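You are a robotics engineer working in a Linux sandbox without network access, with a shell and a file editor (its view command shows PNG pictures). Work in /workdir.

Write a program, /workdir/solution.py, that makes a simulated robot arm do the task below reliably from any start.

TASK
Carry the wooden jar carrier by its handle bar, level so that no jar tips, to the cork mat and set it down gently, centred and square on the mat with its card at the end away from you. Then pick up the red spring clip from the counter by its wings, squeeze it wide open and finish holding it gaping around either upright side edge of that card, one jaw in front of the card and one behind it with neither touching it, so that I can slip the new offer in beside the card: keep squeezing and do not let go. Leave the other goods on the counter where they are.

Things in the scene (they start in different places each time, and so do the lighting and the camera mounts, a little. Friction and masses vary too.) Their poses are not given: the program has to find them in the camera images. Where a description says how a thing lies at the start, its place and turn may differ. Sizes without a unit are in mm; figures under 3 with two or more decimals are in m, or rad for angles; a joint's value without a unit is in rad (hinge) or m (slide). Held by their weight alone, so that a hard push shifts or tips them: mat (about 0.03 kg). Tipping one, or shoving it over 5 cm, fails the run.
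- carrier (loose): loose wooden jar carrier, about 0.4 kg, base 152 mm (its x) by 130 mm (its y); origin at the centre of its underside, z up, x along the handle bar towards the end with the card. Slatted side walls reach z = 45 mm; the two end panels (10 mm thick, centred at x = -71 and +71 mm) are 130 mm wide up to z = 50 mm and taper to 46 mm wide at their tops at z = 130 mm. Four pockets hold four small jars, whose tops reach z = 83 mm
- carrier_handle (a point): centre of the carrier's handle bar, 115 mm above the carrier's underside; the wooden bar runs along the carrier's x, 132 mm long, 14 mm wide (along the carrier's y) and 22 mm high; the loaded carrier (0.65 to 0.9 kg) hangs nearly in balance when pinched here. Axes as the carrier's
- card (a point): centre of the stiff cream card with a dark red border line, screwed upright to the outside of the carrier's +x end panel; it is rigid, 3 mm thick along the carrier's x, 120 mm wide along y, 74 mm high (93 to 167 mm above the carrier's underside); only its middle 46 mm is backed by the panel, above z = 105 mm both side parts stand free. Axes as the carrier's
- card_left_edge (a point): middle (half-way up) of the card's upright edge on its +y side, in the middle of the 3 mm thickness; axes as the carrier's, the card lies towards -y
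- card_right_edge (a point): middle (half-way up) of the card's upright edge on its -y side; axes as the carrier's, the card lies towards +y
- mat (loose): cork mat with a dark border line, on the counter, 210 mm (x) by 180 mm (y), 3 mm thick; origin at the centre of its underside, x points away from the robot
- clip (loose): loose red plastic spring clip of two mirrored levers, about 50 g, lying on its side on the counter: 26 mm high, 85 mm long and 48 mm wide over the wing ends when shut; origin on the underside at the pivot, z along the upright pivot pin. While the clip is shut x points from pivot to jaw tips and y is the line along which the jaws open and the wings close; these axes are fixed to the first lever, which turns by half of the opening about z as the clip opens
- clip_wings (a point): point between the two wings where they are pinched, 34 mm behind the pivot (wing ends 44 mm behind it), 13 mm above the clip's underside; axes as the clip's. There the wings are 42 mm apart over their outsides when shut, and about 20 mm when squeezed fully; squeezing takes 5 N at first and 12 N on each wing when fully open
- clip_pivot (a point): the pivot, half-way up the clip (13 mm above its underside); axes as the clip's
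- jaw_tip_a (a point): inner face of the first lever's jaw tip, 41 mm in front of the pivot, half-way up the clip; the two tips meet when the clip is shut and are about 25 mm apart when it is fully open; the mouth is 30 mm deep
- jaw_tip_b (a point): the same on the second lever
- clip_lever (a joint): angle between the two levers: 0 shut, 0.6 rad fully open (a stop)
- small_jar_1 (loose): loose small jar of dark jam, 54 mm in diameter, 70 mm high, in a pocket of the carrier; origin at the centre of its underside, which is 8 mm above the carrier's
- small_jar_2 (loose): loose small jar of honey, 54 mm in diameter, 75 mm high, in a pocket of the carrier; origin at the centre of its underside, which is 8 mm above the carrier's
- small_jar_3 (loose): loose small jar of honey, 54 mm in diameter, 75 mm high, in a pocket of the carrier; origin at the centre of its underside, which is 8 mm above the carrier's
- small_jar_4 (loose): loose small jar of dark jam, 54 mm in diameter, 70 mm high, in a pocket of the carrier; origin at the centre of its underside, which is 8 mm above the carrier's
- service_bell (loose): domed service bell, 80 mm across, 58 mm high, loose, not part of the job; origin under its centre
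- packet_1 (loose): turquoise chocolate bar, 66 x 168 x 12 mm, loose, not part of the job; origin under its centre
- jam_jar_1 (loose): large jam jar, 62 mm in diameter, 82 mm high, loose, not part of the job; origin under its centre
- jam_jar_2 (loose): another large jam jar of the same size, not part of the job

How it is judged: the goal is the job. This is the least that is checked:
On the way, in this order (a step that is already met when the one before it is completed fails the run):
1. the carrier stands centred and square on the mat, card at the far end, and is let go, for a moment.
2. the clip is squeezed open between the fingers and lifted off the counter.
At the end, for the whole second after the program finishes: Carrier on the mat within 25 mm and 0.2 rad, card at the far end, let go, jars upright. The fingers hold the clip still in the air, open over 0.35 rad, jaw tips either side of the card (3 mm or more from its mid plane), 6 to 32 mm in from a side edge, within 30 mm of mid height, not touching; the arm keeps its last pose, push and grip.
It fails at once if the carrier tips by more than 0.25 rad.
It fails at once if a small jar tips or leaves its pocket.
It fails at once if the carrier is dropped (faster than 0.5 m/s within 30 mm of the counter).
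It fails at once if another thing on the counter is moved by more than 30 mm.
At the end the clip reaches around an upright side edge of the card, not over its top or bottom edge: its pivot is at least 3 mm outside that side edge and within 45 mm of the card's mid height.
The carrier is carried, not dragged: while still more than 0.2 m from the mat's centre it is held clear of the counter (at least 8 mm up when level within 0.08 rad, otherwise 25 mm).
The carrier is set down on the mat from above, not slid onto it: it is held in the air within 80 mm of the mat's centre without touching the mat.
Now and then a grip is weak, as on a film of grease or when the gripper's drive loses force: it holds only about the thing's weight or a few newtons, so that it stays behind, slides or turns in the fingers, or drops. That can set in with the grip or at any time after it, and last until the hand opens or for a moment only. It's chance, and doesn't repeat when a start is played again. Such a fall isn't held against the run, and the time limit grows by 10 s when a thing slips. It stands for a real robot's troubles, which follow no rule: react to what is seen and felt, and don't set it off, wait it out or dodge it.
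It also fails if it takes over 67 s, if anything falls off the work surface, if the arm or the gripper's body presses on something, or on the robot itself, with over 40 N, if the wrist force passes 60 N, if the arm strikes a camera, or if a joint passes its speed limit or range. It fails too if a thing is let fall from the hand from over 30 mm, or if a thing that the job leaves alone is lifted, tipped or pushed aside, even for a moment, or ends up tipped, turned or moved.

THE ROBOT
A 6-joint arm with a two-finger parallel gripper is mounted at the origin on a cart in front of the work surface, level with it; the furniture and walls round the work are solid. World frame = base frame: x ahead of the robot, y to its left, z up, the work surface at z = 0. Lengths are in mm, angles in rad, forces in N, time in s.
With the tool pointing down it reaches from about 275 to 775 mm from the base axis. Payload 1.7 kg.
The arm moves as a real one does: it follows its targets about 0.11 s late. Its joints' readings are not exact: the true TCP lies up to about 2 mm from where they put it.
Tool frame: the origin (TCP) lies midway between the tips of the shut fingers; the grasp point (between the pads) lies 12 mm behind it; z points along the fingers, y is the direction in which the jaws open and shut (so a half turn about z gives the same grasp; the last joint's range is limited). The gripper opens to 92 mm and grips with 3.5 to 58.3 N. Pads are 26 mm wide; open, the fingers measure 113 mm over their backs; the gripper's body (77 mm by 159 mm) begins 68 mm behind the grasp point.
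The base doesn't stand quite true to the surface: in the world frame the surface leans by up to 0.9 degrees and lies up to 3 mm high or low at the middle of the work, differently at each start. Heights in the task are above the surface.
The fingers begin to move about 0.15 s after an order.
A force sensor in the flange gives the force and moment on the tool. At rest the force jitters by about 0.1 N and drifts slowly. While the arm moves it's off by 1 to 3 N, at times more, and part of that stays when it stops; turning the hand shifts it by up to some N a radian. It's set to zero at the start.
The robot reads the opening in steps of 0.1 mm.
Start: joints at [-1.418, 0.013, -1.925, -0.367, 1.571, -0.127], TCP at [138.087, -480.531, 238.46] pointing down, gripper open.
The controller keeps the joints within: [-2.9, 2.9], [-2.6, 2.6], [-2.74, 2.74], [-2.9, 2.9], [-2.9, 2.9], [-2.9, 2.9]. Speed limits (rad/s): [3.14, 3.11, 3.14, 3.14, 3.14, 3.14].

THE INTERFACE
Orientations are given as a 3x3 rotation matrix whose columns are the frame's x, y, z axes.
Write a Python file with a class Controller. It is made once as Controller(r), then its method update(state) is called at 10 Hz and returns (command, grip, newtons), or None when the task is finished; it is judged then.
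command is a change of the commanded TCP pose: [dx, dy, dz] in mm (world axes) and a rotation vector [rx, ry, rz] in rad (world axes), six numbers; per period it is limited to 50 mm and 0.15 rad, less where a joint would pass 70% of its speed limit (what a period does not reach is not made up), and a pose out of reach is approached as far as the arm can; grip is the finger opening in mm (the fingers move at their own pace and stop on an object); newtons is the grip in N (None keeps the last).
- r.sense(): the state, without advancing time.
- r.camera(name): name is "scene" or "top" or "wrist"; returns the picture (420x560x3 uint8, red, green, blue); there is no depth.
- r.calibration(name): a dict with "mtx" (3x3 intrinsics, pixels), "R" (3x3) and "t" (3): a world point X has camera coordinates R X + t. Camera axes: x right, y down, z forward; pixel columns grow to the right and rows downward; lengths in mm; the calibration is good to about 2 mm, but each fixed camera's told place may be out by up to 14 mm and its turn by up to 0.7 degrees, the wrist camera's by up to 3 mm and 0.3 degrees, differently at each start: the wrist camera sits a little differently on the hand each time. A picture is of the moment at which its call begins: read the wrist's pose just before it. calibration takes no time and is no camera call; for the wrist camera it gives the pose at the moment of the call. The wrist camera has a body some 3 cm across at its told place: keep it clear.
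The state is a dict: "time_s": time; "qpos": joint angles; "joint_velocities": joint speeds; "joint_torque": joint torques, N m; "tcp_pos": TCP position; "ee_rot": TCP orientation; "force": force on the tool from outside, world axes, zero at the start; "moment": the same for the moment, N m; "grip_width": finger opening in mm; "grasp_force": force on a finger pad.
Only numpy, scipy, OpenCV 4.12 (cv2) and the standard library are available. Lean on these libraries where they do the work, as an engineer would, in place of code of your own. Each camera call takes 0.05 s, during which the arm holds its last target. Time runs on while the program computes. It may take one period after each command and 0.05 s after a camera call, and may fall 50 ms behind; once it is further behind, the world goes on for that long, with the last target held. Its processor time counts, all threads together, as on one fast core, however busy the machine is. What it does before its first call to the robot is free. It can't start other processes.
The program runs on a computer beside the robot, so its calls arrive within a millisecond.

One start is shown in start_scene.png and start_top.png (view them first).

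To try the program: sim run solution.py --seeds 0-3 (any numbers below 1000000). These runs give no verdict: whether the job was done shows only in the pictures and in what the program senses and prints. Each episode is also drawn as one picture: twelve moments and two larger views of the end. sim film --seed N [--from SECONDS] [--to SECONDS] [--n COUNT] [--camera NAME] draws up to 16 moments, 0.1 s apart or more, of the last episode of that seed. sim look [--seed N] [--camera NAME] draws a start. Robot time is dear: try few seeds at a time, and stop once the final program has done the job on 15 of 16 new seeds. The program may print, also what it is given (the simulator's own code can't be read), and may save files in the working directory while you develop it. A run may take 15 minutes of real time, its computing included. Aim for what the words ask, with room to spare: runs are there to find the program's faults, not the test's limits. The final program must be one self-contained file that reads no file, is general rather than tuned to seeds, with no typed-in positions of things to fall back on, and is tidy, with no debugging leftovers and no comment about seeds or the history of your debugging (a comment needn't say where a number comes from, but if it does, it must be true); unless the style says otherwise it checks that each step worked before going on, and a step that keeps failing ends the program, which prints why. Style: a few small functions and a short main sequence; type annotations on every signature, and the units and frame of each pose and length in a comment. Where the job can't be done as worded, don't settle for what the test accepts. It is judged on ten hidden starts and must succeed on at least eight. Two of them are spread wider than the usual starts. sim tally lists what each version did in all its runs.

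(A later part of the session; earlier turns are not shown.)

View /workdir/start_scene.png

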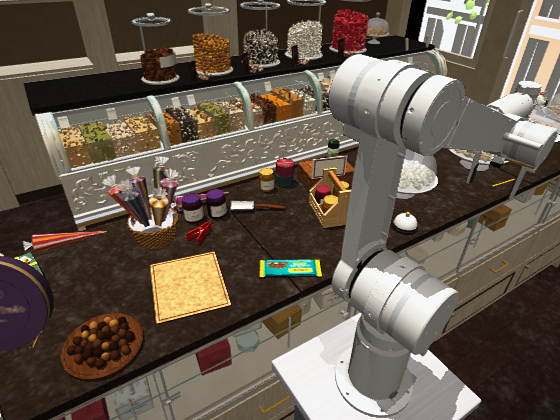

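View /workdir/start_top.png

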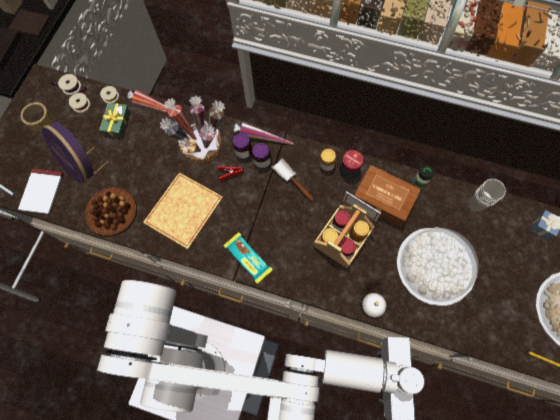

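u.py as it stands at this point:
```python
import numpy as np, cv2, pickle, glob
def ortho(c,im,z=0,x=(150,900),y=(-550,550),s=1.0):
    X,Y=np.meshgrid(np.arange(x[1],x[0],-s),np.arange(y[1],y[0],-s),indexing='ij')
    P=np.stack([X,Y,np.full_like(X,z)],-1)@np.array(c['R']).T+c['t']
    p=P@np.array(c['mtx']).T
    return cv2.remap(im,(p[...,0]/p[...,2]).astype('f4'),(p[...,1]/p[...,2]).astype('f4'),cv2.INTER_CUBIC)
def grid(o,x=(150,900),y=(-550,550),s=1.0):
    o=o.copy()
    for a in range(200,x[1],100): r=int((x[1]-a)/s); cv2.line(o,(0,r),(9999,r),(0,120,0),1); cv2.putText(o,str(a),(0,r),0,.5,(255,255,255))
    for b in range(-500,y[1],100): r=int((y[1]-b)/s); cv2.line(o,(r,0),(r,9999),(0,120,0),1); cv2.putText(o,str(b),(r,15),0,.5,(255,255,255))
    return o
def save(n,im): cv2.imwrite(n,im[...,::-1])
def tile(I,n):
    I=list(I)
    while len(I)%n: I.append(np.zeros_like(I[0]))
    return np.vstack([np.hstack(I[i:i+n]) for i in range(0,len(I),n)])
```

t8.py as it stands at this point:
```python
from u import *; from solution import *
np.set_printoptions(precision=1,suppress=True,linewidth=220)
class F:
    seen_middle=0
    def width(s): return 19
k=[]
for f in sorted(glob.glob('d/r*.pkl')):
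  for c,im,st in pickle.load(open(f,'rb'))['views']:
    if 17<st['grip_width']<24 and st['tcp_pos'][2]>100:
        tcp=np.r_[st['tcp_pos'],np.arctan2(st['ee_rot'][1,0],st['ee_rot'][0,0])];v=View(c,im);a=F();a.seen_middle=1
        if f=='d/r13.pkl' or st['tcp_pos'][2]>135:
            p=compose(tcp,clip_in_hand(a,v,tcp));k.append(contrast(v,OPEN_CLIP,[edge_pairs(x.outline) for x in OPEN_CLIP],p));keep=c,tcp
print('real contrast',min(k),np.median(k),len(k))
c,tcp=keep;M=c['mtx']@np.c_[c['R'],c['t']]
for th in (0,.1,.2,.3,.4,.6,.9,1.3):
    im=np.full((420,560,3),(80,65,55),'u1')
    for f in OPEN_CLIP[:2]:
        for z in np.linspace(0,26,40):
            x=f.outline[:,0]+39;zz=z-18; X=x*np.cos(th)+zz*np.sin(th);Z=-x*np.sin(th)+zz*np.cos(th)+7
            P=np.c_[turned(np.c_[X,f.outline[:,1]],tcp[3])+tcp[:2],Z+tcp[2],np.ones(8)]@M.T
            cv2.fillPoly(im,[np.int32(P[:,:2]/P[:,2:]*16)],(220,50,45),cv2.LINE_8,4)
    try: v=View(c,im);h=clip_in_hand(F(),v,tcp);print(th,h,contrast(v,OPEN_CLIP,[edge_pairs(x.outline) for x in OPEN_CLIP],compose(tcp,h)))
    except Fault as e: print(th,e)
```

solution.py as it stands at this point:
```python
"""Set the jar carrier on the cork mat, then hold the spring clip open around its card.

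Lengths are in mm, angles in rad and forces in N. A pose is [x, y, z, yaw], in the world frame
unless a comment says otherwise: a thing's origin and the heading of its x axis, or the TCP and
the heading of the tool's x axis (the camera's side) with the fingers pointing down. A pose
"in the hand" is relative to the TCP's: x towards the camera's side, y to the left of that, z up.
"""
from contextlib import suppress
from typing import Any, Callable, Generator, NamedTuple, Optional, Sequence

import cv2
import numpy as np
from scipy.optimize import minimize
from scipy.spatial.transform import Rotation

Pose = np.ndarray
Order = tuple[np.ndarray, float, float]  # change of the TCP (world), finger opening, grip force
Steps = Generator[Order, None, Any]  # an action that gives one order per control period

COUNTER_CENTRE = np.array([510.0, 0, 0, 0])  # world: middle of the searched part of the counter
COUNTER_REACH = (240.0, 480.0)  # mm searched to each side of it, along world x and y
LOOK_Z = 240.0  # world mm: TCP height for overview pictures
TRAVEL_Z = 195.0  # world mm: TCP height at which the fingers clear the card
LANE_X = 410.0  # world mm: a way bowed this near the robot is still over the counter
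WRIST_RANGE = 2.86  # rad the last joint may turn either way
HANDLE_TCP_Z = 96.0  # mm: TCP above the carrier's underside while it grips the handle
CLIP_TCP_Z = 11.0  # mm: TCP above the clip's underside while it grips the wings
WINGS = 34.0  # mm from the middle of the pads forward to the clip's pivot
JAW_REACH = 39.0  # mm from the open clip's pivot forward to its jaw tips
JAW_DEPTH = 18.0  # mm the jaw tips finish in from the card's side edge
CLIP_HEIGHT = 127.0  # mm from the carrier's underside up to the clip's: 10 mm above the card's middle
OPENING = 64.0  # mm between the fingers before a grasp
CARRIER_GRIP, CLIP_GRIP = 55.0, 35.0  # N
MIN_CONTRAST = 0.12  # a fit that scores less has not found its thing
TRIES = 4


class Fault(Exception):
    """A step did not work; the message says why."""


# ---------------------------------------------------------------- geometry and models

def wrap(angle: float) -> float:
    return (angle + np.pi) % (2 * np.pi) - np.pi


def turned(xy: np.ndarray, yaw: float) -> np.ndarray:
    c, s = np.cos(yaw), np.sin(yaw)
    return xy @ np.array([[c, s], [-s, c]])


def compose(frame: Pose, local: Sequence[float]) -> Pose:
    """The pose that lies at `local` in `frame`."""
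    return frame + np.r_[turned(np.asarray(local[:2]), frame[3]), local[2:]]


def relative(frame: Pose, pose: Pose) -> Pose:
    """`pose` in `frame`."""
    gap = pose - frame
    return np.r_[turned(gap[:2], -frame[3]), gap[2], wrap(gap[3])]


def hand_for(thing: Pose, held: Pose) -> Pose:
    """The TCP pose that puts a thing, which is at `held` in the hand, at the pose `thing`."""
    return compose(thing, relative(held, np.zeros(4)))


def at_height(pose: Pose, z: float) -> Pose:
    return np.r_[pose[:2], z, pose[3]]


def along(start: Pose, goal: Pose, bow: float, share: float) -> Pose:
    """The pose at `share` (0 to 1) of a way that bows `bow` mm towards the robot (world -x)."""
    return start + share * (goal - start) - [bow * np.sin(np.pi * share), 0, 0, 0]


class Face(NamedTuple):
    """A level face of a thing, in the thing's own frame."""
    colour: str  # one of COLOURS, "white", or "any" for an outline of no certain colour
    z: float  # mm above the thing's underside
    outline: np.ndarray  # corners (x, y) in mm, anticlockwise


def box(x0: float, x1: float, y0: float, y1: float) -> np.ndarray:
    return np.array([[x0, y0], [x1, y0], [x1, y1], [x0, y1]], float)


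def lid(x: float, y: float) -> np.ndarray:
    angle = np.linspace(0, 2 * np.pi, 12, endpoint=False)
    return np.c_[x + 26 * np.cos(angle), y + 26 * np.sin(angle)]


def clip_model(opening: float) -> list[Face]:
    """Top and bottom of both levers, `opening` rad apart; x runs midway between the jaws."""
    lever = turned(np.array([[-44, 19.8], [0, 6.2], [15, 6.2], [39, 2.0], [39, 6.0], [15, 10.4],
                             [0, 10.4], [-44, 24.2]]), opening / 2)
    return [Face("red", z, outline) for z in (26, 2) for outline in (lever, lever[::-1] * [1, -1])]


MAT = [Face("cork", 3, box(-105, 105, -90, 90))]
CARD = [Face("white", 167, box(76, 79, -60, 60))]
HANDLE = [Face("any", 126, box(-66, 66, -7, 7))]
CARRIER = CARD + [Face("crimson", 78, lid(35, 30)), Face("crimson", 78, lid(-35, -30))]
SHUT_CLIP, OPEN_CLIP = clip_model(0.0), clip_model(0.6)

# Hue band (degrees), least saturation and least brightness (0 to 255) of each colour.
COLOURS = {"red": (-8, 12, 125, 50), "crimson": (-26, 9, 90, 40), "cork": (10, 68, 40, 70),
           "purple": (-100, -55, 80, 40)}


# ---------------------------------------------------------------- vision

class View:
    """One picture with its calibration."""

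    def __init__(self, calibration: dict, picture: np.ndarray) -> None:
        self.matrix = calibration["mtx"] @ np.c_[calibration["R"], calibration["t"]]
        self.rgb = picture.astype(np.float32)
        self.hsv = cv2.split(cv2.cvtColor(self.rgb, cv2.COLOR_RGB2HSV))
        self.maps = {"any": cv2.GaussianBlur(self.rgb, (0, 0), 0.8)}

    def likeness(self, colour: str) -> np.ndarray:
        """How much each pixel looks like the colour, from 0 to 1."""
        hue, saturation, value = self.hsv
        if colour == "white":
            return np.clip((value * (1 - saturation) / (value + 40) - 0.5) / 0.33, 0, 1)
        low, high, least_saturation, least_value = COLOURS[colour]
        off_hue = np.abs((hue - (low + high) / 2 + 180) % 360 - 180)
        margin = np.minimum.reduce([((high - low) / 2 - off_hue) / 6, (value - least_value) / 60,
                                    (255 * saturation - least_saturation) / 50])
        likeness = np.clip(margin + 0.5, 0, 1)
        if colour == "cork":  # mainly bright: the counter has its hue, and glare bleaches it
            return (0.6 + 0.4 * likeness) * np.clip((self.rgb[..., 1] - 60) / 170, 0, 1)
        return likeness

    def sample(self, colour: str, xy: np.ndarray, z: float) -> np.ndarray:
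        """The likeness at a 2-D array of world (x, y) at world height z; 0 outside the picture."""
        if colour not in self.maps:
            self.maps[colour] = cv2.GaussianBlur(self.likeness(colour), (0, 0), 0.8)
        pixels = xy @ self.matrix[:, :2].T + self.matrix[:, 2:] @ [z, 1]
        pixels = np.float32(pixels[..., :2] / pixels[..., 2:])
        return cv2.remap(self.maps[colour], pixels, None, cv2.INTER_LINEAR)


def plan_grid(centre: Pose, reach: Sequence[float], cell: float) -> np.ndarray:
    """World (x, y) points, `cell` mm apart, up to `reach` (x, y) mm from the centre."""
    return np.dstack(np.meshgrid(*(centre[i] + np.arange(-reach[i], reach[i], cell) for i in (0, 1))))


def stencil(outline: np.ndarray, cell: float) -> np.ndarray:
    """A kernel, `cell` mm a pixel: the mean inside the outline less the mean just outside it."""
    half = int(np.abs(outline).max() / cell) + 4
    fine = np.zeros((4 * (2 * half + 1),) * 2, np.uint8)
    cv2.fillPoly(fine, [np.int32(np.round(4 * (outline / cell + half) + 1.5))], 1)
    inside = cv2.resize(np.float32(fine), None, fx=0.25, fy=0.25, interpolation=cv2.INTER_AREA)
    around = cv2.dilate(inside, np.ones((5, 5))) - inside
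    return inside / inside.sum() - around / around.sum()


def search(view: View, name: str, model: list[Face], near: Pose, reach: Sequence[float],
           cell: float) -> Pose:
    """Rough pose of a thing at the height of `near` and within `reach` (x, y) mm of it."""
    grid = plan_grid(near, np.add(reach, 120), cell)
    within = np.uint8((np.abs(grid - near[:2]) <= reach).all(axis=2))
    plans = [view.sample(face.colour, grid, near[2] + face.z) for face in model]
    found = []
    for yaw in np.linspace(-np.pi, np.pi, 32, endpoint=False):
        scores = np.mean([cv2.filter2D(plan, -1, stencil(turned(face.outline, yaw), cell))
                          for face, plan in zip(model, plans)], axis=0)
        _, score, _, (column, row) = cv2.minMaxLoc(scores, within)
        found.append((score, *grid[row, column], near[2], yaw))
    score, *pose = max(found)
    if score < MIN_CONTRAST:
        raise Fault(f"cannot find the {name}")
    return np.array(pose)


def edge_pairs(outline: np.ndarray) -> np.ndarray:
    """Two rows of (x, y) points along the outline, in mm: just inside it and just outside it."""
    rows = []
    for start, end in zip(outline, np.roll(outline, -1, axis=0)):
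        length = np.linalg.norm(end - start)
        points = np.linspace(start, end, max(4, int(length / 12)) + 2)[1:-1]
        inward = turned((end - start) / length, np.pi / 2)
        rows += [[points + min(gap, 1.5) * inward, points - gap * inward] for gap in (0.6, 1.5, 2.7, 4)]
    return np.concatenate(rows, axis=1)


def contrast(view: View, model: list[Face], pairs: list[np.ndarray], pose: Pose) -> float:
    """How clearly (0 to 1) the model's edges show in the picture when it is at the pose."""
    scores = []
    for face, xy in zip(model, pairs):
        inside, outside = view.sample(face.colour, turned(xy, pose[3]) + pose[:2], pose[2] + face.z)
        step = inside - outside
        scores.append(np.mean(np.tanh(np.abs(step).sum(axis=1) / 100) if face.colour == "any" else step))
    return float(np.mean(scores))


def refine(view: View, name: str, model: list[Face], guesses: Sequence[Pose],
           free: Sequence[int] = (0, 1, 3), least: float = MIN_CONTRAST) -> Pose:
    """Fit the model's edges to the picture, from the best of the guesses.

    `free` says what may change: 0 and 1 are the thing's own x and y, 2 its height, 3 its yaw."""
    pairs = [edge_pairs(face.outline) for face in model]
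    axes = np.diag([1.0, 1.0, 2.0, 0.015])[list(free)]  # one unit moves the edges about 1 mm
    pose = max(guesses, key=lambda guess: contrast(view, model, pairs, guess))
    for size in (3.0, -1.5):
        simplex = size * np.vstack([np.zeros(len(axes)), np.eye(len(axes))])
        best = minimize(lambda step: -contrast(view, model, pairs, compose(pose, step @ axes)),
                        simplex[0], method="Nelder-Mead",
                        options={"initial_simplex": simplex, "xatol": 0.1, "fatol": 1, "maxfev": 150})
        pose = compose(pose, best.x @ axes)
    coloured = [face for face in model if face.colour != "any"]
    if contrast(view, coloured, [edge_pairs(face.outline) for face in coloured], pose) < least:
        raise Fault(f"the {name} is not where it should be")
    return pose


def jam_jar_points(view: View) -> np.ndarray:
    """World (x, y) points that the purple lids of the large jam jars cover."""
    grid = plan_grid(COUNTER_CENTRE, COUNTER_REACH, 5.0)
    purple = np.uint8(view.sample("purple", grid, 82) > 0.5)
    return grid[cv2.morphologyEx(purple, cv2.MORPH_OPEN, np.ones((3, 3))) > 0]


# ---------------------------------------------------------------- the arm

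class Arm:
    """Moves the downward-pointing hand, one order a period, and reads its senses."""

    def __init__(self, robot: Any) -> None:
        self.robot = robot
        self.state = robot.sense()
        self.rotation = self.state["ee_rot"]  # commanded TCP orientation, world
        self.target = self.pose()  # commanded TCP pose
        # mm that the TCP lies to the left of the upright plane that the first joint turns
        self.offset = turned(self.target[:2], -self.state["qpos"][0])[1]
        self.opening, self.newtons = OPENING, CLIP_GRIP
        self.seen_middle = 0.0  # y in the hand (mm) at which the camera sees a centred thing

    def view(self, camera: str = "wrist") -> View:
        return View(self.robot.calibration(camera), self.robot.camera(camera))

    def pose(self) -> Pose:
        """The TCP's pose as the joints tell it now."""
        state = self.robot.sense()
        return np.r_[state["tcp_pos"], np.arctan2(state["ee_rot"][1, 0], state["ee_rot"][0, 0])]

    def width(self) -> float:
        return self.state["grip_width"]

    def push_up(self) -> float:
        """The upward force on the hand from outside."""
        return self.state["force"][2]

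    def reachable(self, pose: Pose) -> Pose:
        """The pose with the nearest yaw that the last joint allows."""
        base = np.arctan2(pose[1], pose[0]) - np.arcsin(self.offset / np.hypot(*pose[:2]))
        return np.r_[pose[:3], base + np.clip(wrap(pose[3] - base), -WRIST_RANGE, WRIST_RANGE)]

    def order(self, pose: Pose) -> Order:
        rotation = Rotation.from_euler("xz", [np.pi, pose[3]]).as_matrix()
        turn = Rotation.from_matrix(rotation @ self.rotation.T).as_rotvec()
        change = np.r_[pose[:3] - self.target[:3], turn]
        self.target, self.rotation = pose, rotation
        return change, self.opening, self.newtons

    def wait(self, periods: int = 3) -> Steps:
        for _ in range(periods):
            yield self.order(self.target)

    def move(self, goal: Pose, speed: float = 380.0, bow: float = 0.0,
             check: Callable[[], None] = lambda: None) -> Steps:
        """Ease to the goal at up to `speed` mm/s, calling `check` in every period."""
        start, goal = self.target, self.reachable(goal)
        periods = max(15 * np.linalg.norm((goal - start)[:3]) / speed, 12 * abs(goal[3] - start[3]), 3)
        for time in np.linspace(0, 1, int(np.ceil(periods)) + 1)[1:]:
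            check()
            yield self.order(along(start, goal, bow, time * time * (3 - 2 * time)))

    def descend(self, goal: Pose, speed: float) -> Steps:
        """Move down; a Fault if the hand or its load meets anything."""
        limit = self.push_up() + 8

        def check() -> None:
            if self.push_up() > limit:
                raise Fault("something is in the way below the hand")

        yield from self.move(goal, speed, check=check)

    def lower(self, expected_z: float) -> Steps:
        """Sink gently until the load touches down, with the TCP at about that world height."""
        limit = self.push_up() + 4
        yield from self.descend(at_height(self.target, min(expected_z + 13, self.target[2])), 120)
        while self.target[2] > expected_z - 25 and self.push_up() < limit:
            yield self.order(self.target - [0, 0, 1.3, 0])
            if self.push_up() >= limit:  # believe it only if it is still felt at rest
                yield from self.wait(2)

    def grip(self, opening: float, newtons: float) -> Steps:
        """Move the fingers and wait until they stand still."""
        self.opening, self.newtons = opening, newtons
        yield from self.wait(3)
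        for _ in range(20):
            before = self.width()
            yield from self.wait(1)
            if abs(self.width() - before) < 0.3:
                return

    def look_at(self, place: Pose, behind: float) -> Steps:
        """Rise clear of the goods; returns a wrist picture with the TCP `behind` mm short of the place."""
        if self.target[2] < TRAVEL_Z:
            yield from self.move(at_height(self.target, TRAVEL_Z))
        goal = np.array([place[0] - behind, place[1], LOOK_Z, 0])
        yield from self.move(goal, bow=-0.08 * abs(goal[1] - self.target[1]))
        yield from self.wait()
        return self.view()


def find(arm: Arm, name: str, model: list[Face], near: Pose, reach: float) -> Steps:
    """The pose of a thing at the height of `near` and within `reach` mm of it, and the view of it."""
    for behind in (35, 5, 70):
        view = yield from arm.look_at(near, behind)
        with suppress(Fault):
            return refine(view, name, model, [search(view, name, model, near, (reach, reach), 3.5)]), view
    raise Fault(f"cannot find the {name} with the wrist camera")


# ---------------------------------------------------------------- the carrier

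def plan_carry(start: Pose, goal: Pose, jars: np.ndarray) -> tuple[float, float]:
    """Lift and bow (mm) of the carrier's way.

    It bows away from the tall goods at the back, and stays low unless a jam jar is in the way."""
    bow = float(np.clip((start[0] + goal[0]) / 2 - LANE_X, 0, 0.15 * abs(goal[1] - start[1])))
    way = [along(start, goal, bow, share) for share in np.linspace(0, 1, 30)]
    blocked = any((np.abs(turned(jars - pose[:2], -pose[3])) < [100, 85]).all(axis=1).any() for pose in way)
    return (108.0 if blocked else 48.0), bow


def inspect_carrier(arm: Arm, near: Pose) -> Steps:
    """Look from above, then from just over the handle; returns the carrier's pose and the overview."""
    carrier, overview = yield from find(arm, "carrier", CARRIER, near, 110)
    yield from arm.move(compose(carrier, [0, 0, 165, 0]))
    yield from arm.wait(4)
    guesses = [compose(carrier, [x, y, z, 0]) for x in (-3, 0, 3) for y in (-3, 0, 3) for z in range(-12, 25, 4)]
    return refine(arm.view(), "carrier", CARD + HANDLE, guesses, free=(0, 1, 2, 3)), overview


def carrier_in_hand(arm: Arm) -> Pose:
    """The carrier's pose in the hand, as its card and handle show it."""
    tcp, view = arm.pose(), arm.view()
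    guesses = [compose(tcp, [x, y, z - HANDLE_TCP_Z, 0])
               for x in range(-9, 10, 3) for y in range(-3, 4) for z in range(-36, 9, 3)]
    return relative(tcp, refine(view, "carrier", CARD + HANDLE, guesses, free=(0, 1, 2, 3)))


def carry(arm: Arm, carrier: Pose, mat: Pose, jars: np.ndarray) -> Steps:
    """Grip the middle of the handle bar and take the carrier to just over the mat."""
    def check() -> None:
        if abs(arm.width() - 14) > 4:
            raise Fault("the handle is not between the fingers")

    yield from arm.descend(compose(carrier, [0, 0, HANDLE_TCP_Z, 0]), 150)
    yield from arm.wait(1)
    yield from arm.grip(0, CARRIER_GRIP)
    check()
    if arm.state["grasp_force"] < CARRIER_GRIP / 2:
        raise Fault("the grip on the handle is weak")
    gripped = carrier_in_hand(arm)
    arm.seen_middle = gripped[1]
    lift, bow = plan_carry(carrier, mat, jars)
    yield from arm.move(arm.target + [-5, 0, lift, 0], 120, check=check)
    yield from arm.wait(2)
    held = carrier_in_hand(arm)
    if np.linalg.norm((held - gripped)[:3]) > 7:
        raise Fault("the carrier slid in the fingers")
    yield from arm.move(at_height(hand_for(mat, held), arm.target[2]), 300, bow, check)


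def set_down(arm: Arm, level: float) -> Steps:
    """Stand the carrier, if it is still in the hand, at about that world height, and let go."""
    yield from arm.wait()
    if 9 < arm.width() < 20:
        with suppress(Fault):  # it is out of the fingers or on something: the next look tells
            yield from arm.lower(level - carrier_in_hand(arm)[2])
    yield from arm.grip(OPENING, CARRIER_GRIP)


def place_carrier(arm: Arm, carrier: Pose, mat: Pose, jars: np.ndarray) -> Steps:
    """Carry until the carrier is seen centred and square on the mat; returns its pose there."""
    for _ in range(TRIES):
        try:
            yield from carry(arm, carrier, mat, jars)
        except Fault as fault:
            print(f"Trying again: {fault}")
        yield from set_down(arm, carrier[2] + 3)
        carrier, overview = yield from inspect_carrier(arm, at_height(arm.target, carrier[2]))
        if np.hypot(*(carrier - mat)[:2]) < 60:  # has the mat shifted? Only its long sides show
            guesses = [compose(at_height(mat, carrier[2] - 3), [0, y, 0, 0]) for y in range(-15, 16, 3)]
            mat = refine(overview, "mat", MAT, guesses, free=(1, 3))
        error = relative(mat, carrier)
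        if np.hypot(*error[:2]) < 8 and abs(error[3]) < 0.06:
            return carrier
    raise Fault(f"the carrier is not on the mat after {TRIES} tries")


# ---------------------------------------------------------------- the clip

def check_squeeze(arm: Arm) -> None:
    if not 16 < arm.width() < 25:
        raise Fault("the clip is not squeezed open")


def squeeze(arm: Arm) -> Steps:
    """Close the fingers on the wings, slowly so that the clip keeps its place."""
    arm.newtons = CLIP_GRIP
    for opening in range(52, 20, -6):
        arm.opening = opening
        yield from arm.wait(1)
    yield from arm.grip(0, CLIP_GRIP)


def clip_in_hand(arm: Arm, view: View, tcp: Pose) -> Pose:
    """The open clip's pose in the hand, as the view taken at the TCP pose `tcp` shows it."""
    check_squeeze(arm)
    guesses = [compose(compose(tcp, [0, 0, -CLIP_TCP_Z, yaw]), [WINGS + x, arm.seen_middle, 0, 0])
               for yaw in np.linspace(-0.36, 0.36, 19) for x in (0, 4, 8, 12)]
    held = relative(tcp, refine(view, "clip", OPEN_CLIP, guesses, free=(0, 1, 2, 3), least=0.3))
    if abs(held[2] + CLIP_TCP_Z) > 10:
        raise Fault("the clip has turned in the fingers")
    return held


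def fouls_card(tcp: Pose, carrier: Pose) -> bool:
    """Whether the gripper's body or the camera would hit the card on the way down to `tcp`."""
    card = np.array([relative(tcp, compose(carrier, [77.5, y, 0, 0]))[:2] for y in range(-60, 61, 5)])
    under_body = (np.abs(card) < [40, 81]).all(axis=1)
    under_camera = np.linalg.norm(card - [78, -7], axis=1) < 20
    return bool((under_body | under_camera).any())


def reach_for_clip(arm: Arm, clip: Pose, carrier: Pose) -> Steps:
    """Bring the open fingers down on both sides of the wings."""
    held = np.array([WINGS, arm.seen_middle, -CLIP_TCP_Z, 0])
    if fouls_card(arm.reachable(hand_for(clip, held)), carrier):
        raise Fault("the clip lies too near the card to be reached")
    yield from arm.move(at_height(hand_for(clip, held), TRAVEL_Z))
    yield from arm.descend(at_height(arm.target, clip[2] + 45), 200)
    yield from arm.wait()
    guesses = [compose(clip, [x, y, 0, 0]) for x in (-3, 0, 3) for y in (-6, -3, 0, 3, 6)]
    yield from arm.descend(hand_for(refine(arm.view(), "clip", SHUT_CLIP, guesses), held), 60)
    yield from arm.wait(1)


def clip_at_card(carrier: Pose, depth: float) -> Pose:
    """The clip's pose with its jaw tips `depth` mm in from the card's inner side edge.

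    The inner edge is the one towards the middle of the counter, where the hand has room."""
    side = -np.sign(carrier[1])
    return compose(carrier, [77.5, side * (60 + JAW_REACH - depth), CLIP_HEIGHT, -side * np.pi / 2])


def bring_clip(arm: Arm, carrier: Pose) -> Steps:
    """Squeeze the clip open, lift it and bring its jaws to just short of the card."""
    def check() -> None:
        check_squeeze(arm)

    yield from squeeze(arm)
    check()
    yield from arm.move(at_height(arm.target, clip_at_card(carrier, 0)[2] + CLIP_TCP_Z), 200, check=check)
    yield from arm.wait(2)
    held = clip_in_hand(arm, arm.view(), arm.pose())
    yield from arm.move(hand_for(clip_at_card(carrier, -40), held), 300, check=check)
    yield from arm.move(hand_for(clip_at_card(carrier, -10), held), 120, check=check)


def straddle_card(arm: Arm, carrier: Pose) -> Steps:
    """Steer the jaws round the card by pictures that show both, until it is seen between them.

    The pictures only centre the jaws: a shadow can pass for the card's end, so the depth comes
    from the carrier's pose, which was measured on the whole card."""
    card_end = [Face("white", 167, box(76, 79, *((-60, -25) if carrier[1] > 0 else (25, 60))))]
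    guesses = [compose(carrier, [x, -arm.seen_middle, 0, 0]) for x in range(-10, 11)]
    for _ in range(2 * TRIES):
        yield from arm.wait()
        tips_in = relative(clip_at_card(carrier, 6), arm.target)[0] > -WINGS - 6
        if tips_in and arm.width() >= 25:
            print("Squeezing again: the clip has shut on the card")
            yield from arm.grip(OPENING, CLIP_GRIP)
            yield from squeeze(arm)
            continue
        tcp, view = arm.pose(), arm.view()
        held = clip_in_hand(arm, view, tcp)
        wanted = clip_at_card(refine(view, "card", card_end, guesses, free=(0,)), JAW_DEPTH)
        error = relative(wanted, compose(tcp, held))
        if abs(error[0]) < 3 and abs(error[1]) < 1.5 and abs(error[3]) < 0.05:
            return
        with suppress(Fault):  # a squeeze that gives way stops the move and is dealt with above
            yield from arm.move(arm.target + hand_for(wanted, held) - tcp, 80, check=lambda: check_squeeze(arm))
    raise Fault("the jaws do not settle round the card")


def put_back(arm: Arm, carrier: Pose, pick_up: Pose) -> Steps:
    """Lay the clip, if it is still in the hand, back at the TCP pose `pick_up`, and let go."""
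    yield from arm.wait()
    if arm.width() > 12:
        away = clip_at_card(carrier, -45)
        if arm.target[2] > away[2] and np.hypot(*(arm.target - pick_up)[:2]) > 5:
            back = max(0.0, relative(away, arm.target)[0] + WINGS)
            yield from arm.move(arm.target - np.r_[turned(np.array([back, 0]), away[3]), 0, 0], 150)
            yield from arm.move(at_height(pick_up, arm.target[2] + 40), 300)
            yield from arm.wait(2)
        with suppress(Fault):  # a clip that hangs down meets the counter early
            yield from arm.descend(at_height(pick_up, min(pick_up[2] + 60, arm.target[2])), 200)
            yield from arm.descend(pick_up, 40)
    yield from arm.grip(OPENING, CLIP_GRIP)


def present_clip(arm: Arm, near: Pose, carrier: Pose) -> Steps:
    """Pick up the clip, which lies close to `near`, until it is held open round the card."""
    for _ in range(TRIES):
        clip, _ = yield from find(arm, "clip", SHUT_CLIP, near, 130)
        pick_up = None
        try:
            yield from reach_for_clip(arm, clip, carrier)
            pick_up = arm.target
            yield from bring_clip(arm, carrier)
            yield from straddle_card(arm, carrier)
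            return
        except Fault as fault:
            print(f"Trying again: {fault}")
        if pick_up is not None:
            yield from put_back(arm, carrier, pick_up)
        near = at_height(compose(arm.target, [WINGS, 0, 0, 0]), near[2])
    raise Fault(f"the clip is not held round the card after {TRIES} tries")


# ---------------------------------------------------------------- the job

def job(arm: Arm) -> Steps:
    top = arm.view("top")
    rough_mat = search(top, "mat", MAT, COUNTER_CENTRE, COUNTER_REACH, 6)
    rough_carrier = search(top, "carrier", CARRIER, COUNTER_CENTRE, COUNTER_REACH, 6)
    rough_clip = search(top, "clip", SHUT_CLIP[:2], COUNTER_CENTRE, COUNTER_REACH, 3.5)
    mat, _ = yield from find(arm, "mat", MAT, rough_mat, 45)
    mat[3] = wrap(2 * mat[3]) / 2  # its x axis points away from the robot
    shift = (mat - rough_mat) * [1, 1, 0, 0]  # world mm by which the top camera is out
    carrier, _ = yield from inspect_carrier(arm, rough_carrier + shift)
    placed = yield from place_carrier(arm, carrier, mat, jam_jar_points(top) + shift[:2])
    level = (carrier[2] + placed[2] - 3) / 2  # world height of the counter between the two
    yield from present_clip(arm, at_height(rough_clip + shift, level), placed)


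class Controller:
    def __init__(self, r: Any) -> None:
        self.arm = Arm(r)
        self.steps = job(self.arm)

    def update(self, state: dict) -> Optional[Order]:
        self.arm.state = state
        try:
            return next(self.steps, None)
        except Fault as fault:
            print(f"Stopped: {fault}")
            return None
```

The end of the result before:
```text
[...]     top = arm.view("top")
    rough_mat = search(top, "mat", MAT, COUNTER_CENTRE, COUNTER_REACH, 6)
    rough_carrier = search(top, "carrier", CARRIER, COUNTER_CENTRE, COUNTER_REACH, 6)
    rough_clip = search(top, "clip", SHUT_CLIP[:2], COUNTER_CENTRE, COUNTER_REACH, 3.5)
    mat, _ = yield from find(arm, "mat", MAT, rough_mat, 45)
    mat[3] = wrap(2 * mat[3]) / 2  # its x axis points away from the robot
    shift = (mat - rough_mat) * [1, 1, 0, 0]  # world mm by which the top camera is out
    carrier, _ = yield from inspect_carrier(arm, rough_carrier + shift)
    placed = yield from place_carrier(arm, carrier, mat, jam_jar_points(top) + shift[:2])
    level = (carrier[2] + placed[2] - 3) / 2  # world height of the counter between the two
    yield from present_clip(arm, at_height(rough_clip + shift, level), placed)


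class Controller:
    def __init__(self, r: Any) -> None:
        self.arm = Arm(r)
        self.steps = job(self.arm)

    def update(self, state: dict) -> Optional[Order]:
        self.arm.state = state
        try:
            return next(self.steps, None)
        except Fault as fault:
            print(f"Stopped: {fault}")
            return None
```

```bash
cd /workdir; python3 - <<'E'
s=open('solution.py').read()
def rep(a,b):
    global s
    assert a in s,a; s=s.replace(a,b)
rep("least=0.3))","least=0.42))")
rep("    if abs(held[2] + CLIP_TCP_Z) > 10:\n","    if abs(held[2] + CLIP_TCP_Z) > 10 or held[0] < WINGS:  # a drooping clip looks lower or nearer\n")
rep("pick_up[2] + 60,","pick_up[2] + 85,")
rep('''            mat = refine(overview, "mat", MAT, guesses, free=(1, 3))
''','''            with suppress(Fault):  # too little of it shows: it is taken to lie where it lay
                mat = refine(overview, "mat", MAT, guesses, free=(1, 3))
''')
rep("# mm from the carrier's underside up to the clip's: 10 mm above the card's middle","# mm from the carrier's underside to the clip's; 117 would be mid-card")
rep('''    """The pose at `share` (0 to 1) of a way''','''    """The pose at `share` (0 to 1) of a way''')
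rep('''    def order(self, pose: Pose) -> Order:
''','''    def order(self, pose: Pose) -> Order:
        """The order that makes `pose` the commanded TCP pose."""
''')
rep('''def check_squeeze(arm: Arm) -> None:
''','''def check_squeeze(arm: Arm) -> None:
    """A Fault unless the fingers are about 20 mm apart, as on the fully open clip."""
''')
rep('''def job(arm: Arm) -> Steps:
''','''def job(arm: Arm) -> Steps:
    """The whole task; all poses are in the world frame."""
''')
rep('''class Controller:
''','''class Controller:
    """Runs the job one period at a time; a step that keeps failing ends it."""

''')
rep('''    """Rise clear of the goods; returns a wrist picture with the TCP `behind` mm short of the place."""''','''    """Rise clear of the goods; returns a wrist picture from `behind` mm short of the place."""''')
rep('''    guesses = [compose(carrier, [x, y, z, 0]) for x in (-3, 0, 3) for y in (-3, 0, 3) for z in range(-12, 25, 4)]
''','''    guesses = [compose(carrier, [x, y, z, 0])
               for x in (-3, 0, 3) for y in (-3, 0, 3) for z in range(-12, 25, 4)]
''')
rep('''            yield from arm.move(arm.target + hand_for(wanted, held) - tcp, 80, check=lambda: check_squeeze(arm))
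''','''            goal = arm.target + hand_for(wanted, held) - tcp
            yield from arm.move(goal, 80, check=lambda: check_squeeze(arm))
''')
open('solution.py','w').write(s)
E
sed -i "s/if f=='d\/r13.pkl' or st\['tcp_pos'\]\[2\]>135:/if f!='d\/r1.pkl':/" t8.py; python3 t8.py && sim run solution.py --seeds 1000-1007 | sed 's/(forces smoothed.*limit)//'
```

```text
real contrast 0.5202839970588684 0.623297393321991 73
0 [39.5 -0.1 -9.5  0. ] 0.6864469051361084
0.1 [ 39.7  -0.1 -10.3  -0. ] 0.6957346200942993
0.2 [ 39.3  -0.2 -12.4  -0. ] 0.6866187453269958
0.3 [ 38.1  -0.2 -17.2  -0. ] 0.6746158599853516
0.4 the clip has turned in the fingers
0.6 [ 37.8  -0.3 -16.   -0. ] 0.5181784629821777
0.9 the clip has turned in the fingers
1.3 the clip is not where it should be
seed 1000: ran (27.72 s, 0.62 s of it while the program computed)
  peaks : {'wrist_N': 8.14, 'joint_speed': 0.39}
seed 1001: ran (28.0 s, 0.6 s of it while the program computed)
  peaks : {'wrist_N': 7.81, 'joint_speed': 0.37}
seed 1002: ran (33.92 s, 0.62 s of it while the program computed)
  peaks : {'wrist_N': 10.79, 'joint_speed': 0.4}
seed 1003: ran (26.42 s, 0.62 s of it while the program computed)
  peaks : {'wrist_N': 8.77, 'joint_speed': 0.4}
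seed 1004: ran (26.71 s, 0.61 s of it while the program computed)
  peaks : {'wrist_N': 12.1, 'joint_speed': 0.39}
seed 1005: ran (30.13 s, 0.63 s of it while the program computed)
  peaks : {'wrist_N': 9.63, 'joint_speed': 0.39}
seed 1006: ran (29.72 s, 0.62 s of it while the program computed)
  peaks : {'wrist_N': 9.67, 'joint_speed': 0.39}
seed 1007: ran (28.31 s, 0.61 s of it while the program computed)
  peaks : {'wrist_N': 11.98, 'joint_speed': 0.4}
seed 1000 drawn, picture: /workdir/pics/film_62_1000.png
seed 1001 drawn, picture: /workdir/pics/film_62_1001.png
seed 1002 drawn, picture: /workdir/pics/film_62_1002.png
seed 1003 drawn, picture: /workdir/pics/film_62_1003.png
seed 1004 drawn, picture: /workdir/pics/film_62_1004.png
seed 1005 drawn, picture: /workdir/pics/film_62_1005.png
seed 1006 drawn, picture: /workdir/pics/film_62_1006.png
seed 1007 drawn, picture: /workdir/pics/film_62_1007.png
8 run
```

```bash
cd /workdir; cat > ends.py <<'E'
import sys;from u import *
I=[cv2.resize(cv2.imread(sorted(glob.glob(f'pics/film_*_{s}.png'))[-1])[675:,:,::-1],(1000,375),interpolation=cv2.INTER_AREA) for s in range(int(sys.argv[1]),int(sys.argv[2])+1)]
save('m.png',tile(I,2))
E
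python3 ends.py 1000 1007; cp solution.py v_prev.py; python3 - <<'E'
s=open('solution.py').read()
a='''    guesses = [compose(compose(tcp, [0, 0, -CLIP_TCP_Z, yaw]), [WINGS + x, arm.seen_middle, 0, 0])
               for yaw in np.linspace(-0.36, 0.36, 19) for x in (0, 4, 8, 12)]'''
b='''    guesses = [compose(compose(tcp, [0, 0, -CLIP_TCP_Z, yaw]), [WINGS + x, arm.seen_middle, z, 0])
               for yaw in np.linspace(-0.36, 0.36, 19) for x in (0, 4, 8, 12) for z in (0, -12, -24)]'''
assert a in s; open('solution.py','w').write(s.replace(a,b))
E
sed -i 's/for th in (0,.1,.2,.3,.4,.6,.9,1.3)/for th in np.arange(0,1.6,.1).round(1)/' t8.py; python3 t8.py
```

View /workdir/m.png

```text
real contrast 0.5202839970588684 0.623297393321991 73
0.0 [39.5 -0.1 -9.5  0. ] 0.6864469051361084
0.1 [ 39.7  -0.1 -10.3  -0. ] 0.6957346200942993
0.2 [ 39.3  -0.2 -12.4  -0. ] 0.6866705417633057
0.3 [ 38.1  -0.2 -17.5  -0. ] 0.6746482849121094
0.4 the clip has turned in the fingers
0.5 the clip has turned in the fingers
0.6 the clip has turned in the fingers
0.7 the clip has turned in the fingers
0.8 the clip has turned in the fingers
0.9 the clip has turned in the fingers
1.0 the clip has turned in the fingers
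1.1 the clip is not where it should be
1.2 the clip has turned in the fingers
1.3 the clip is not where it should be
1.4 the clip is not where it should be
1.5 the clip is not where it should be
```

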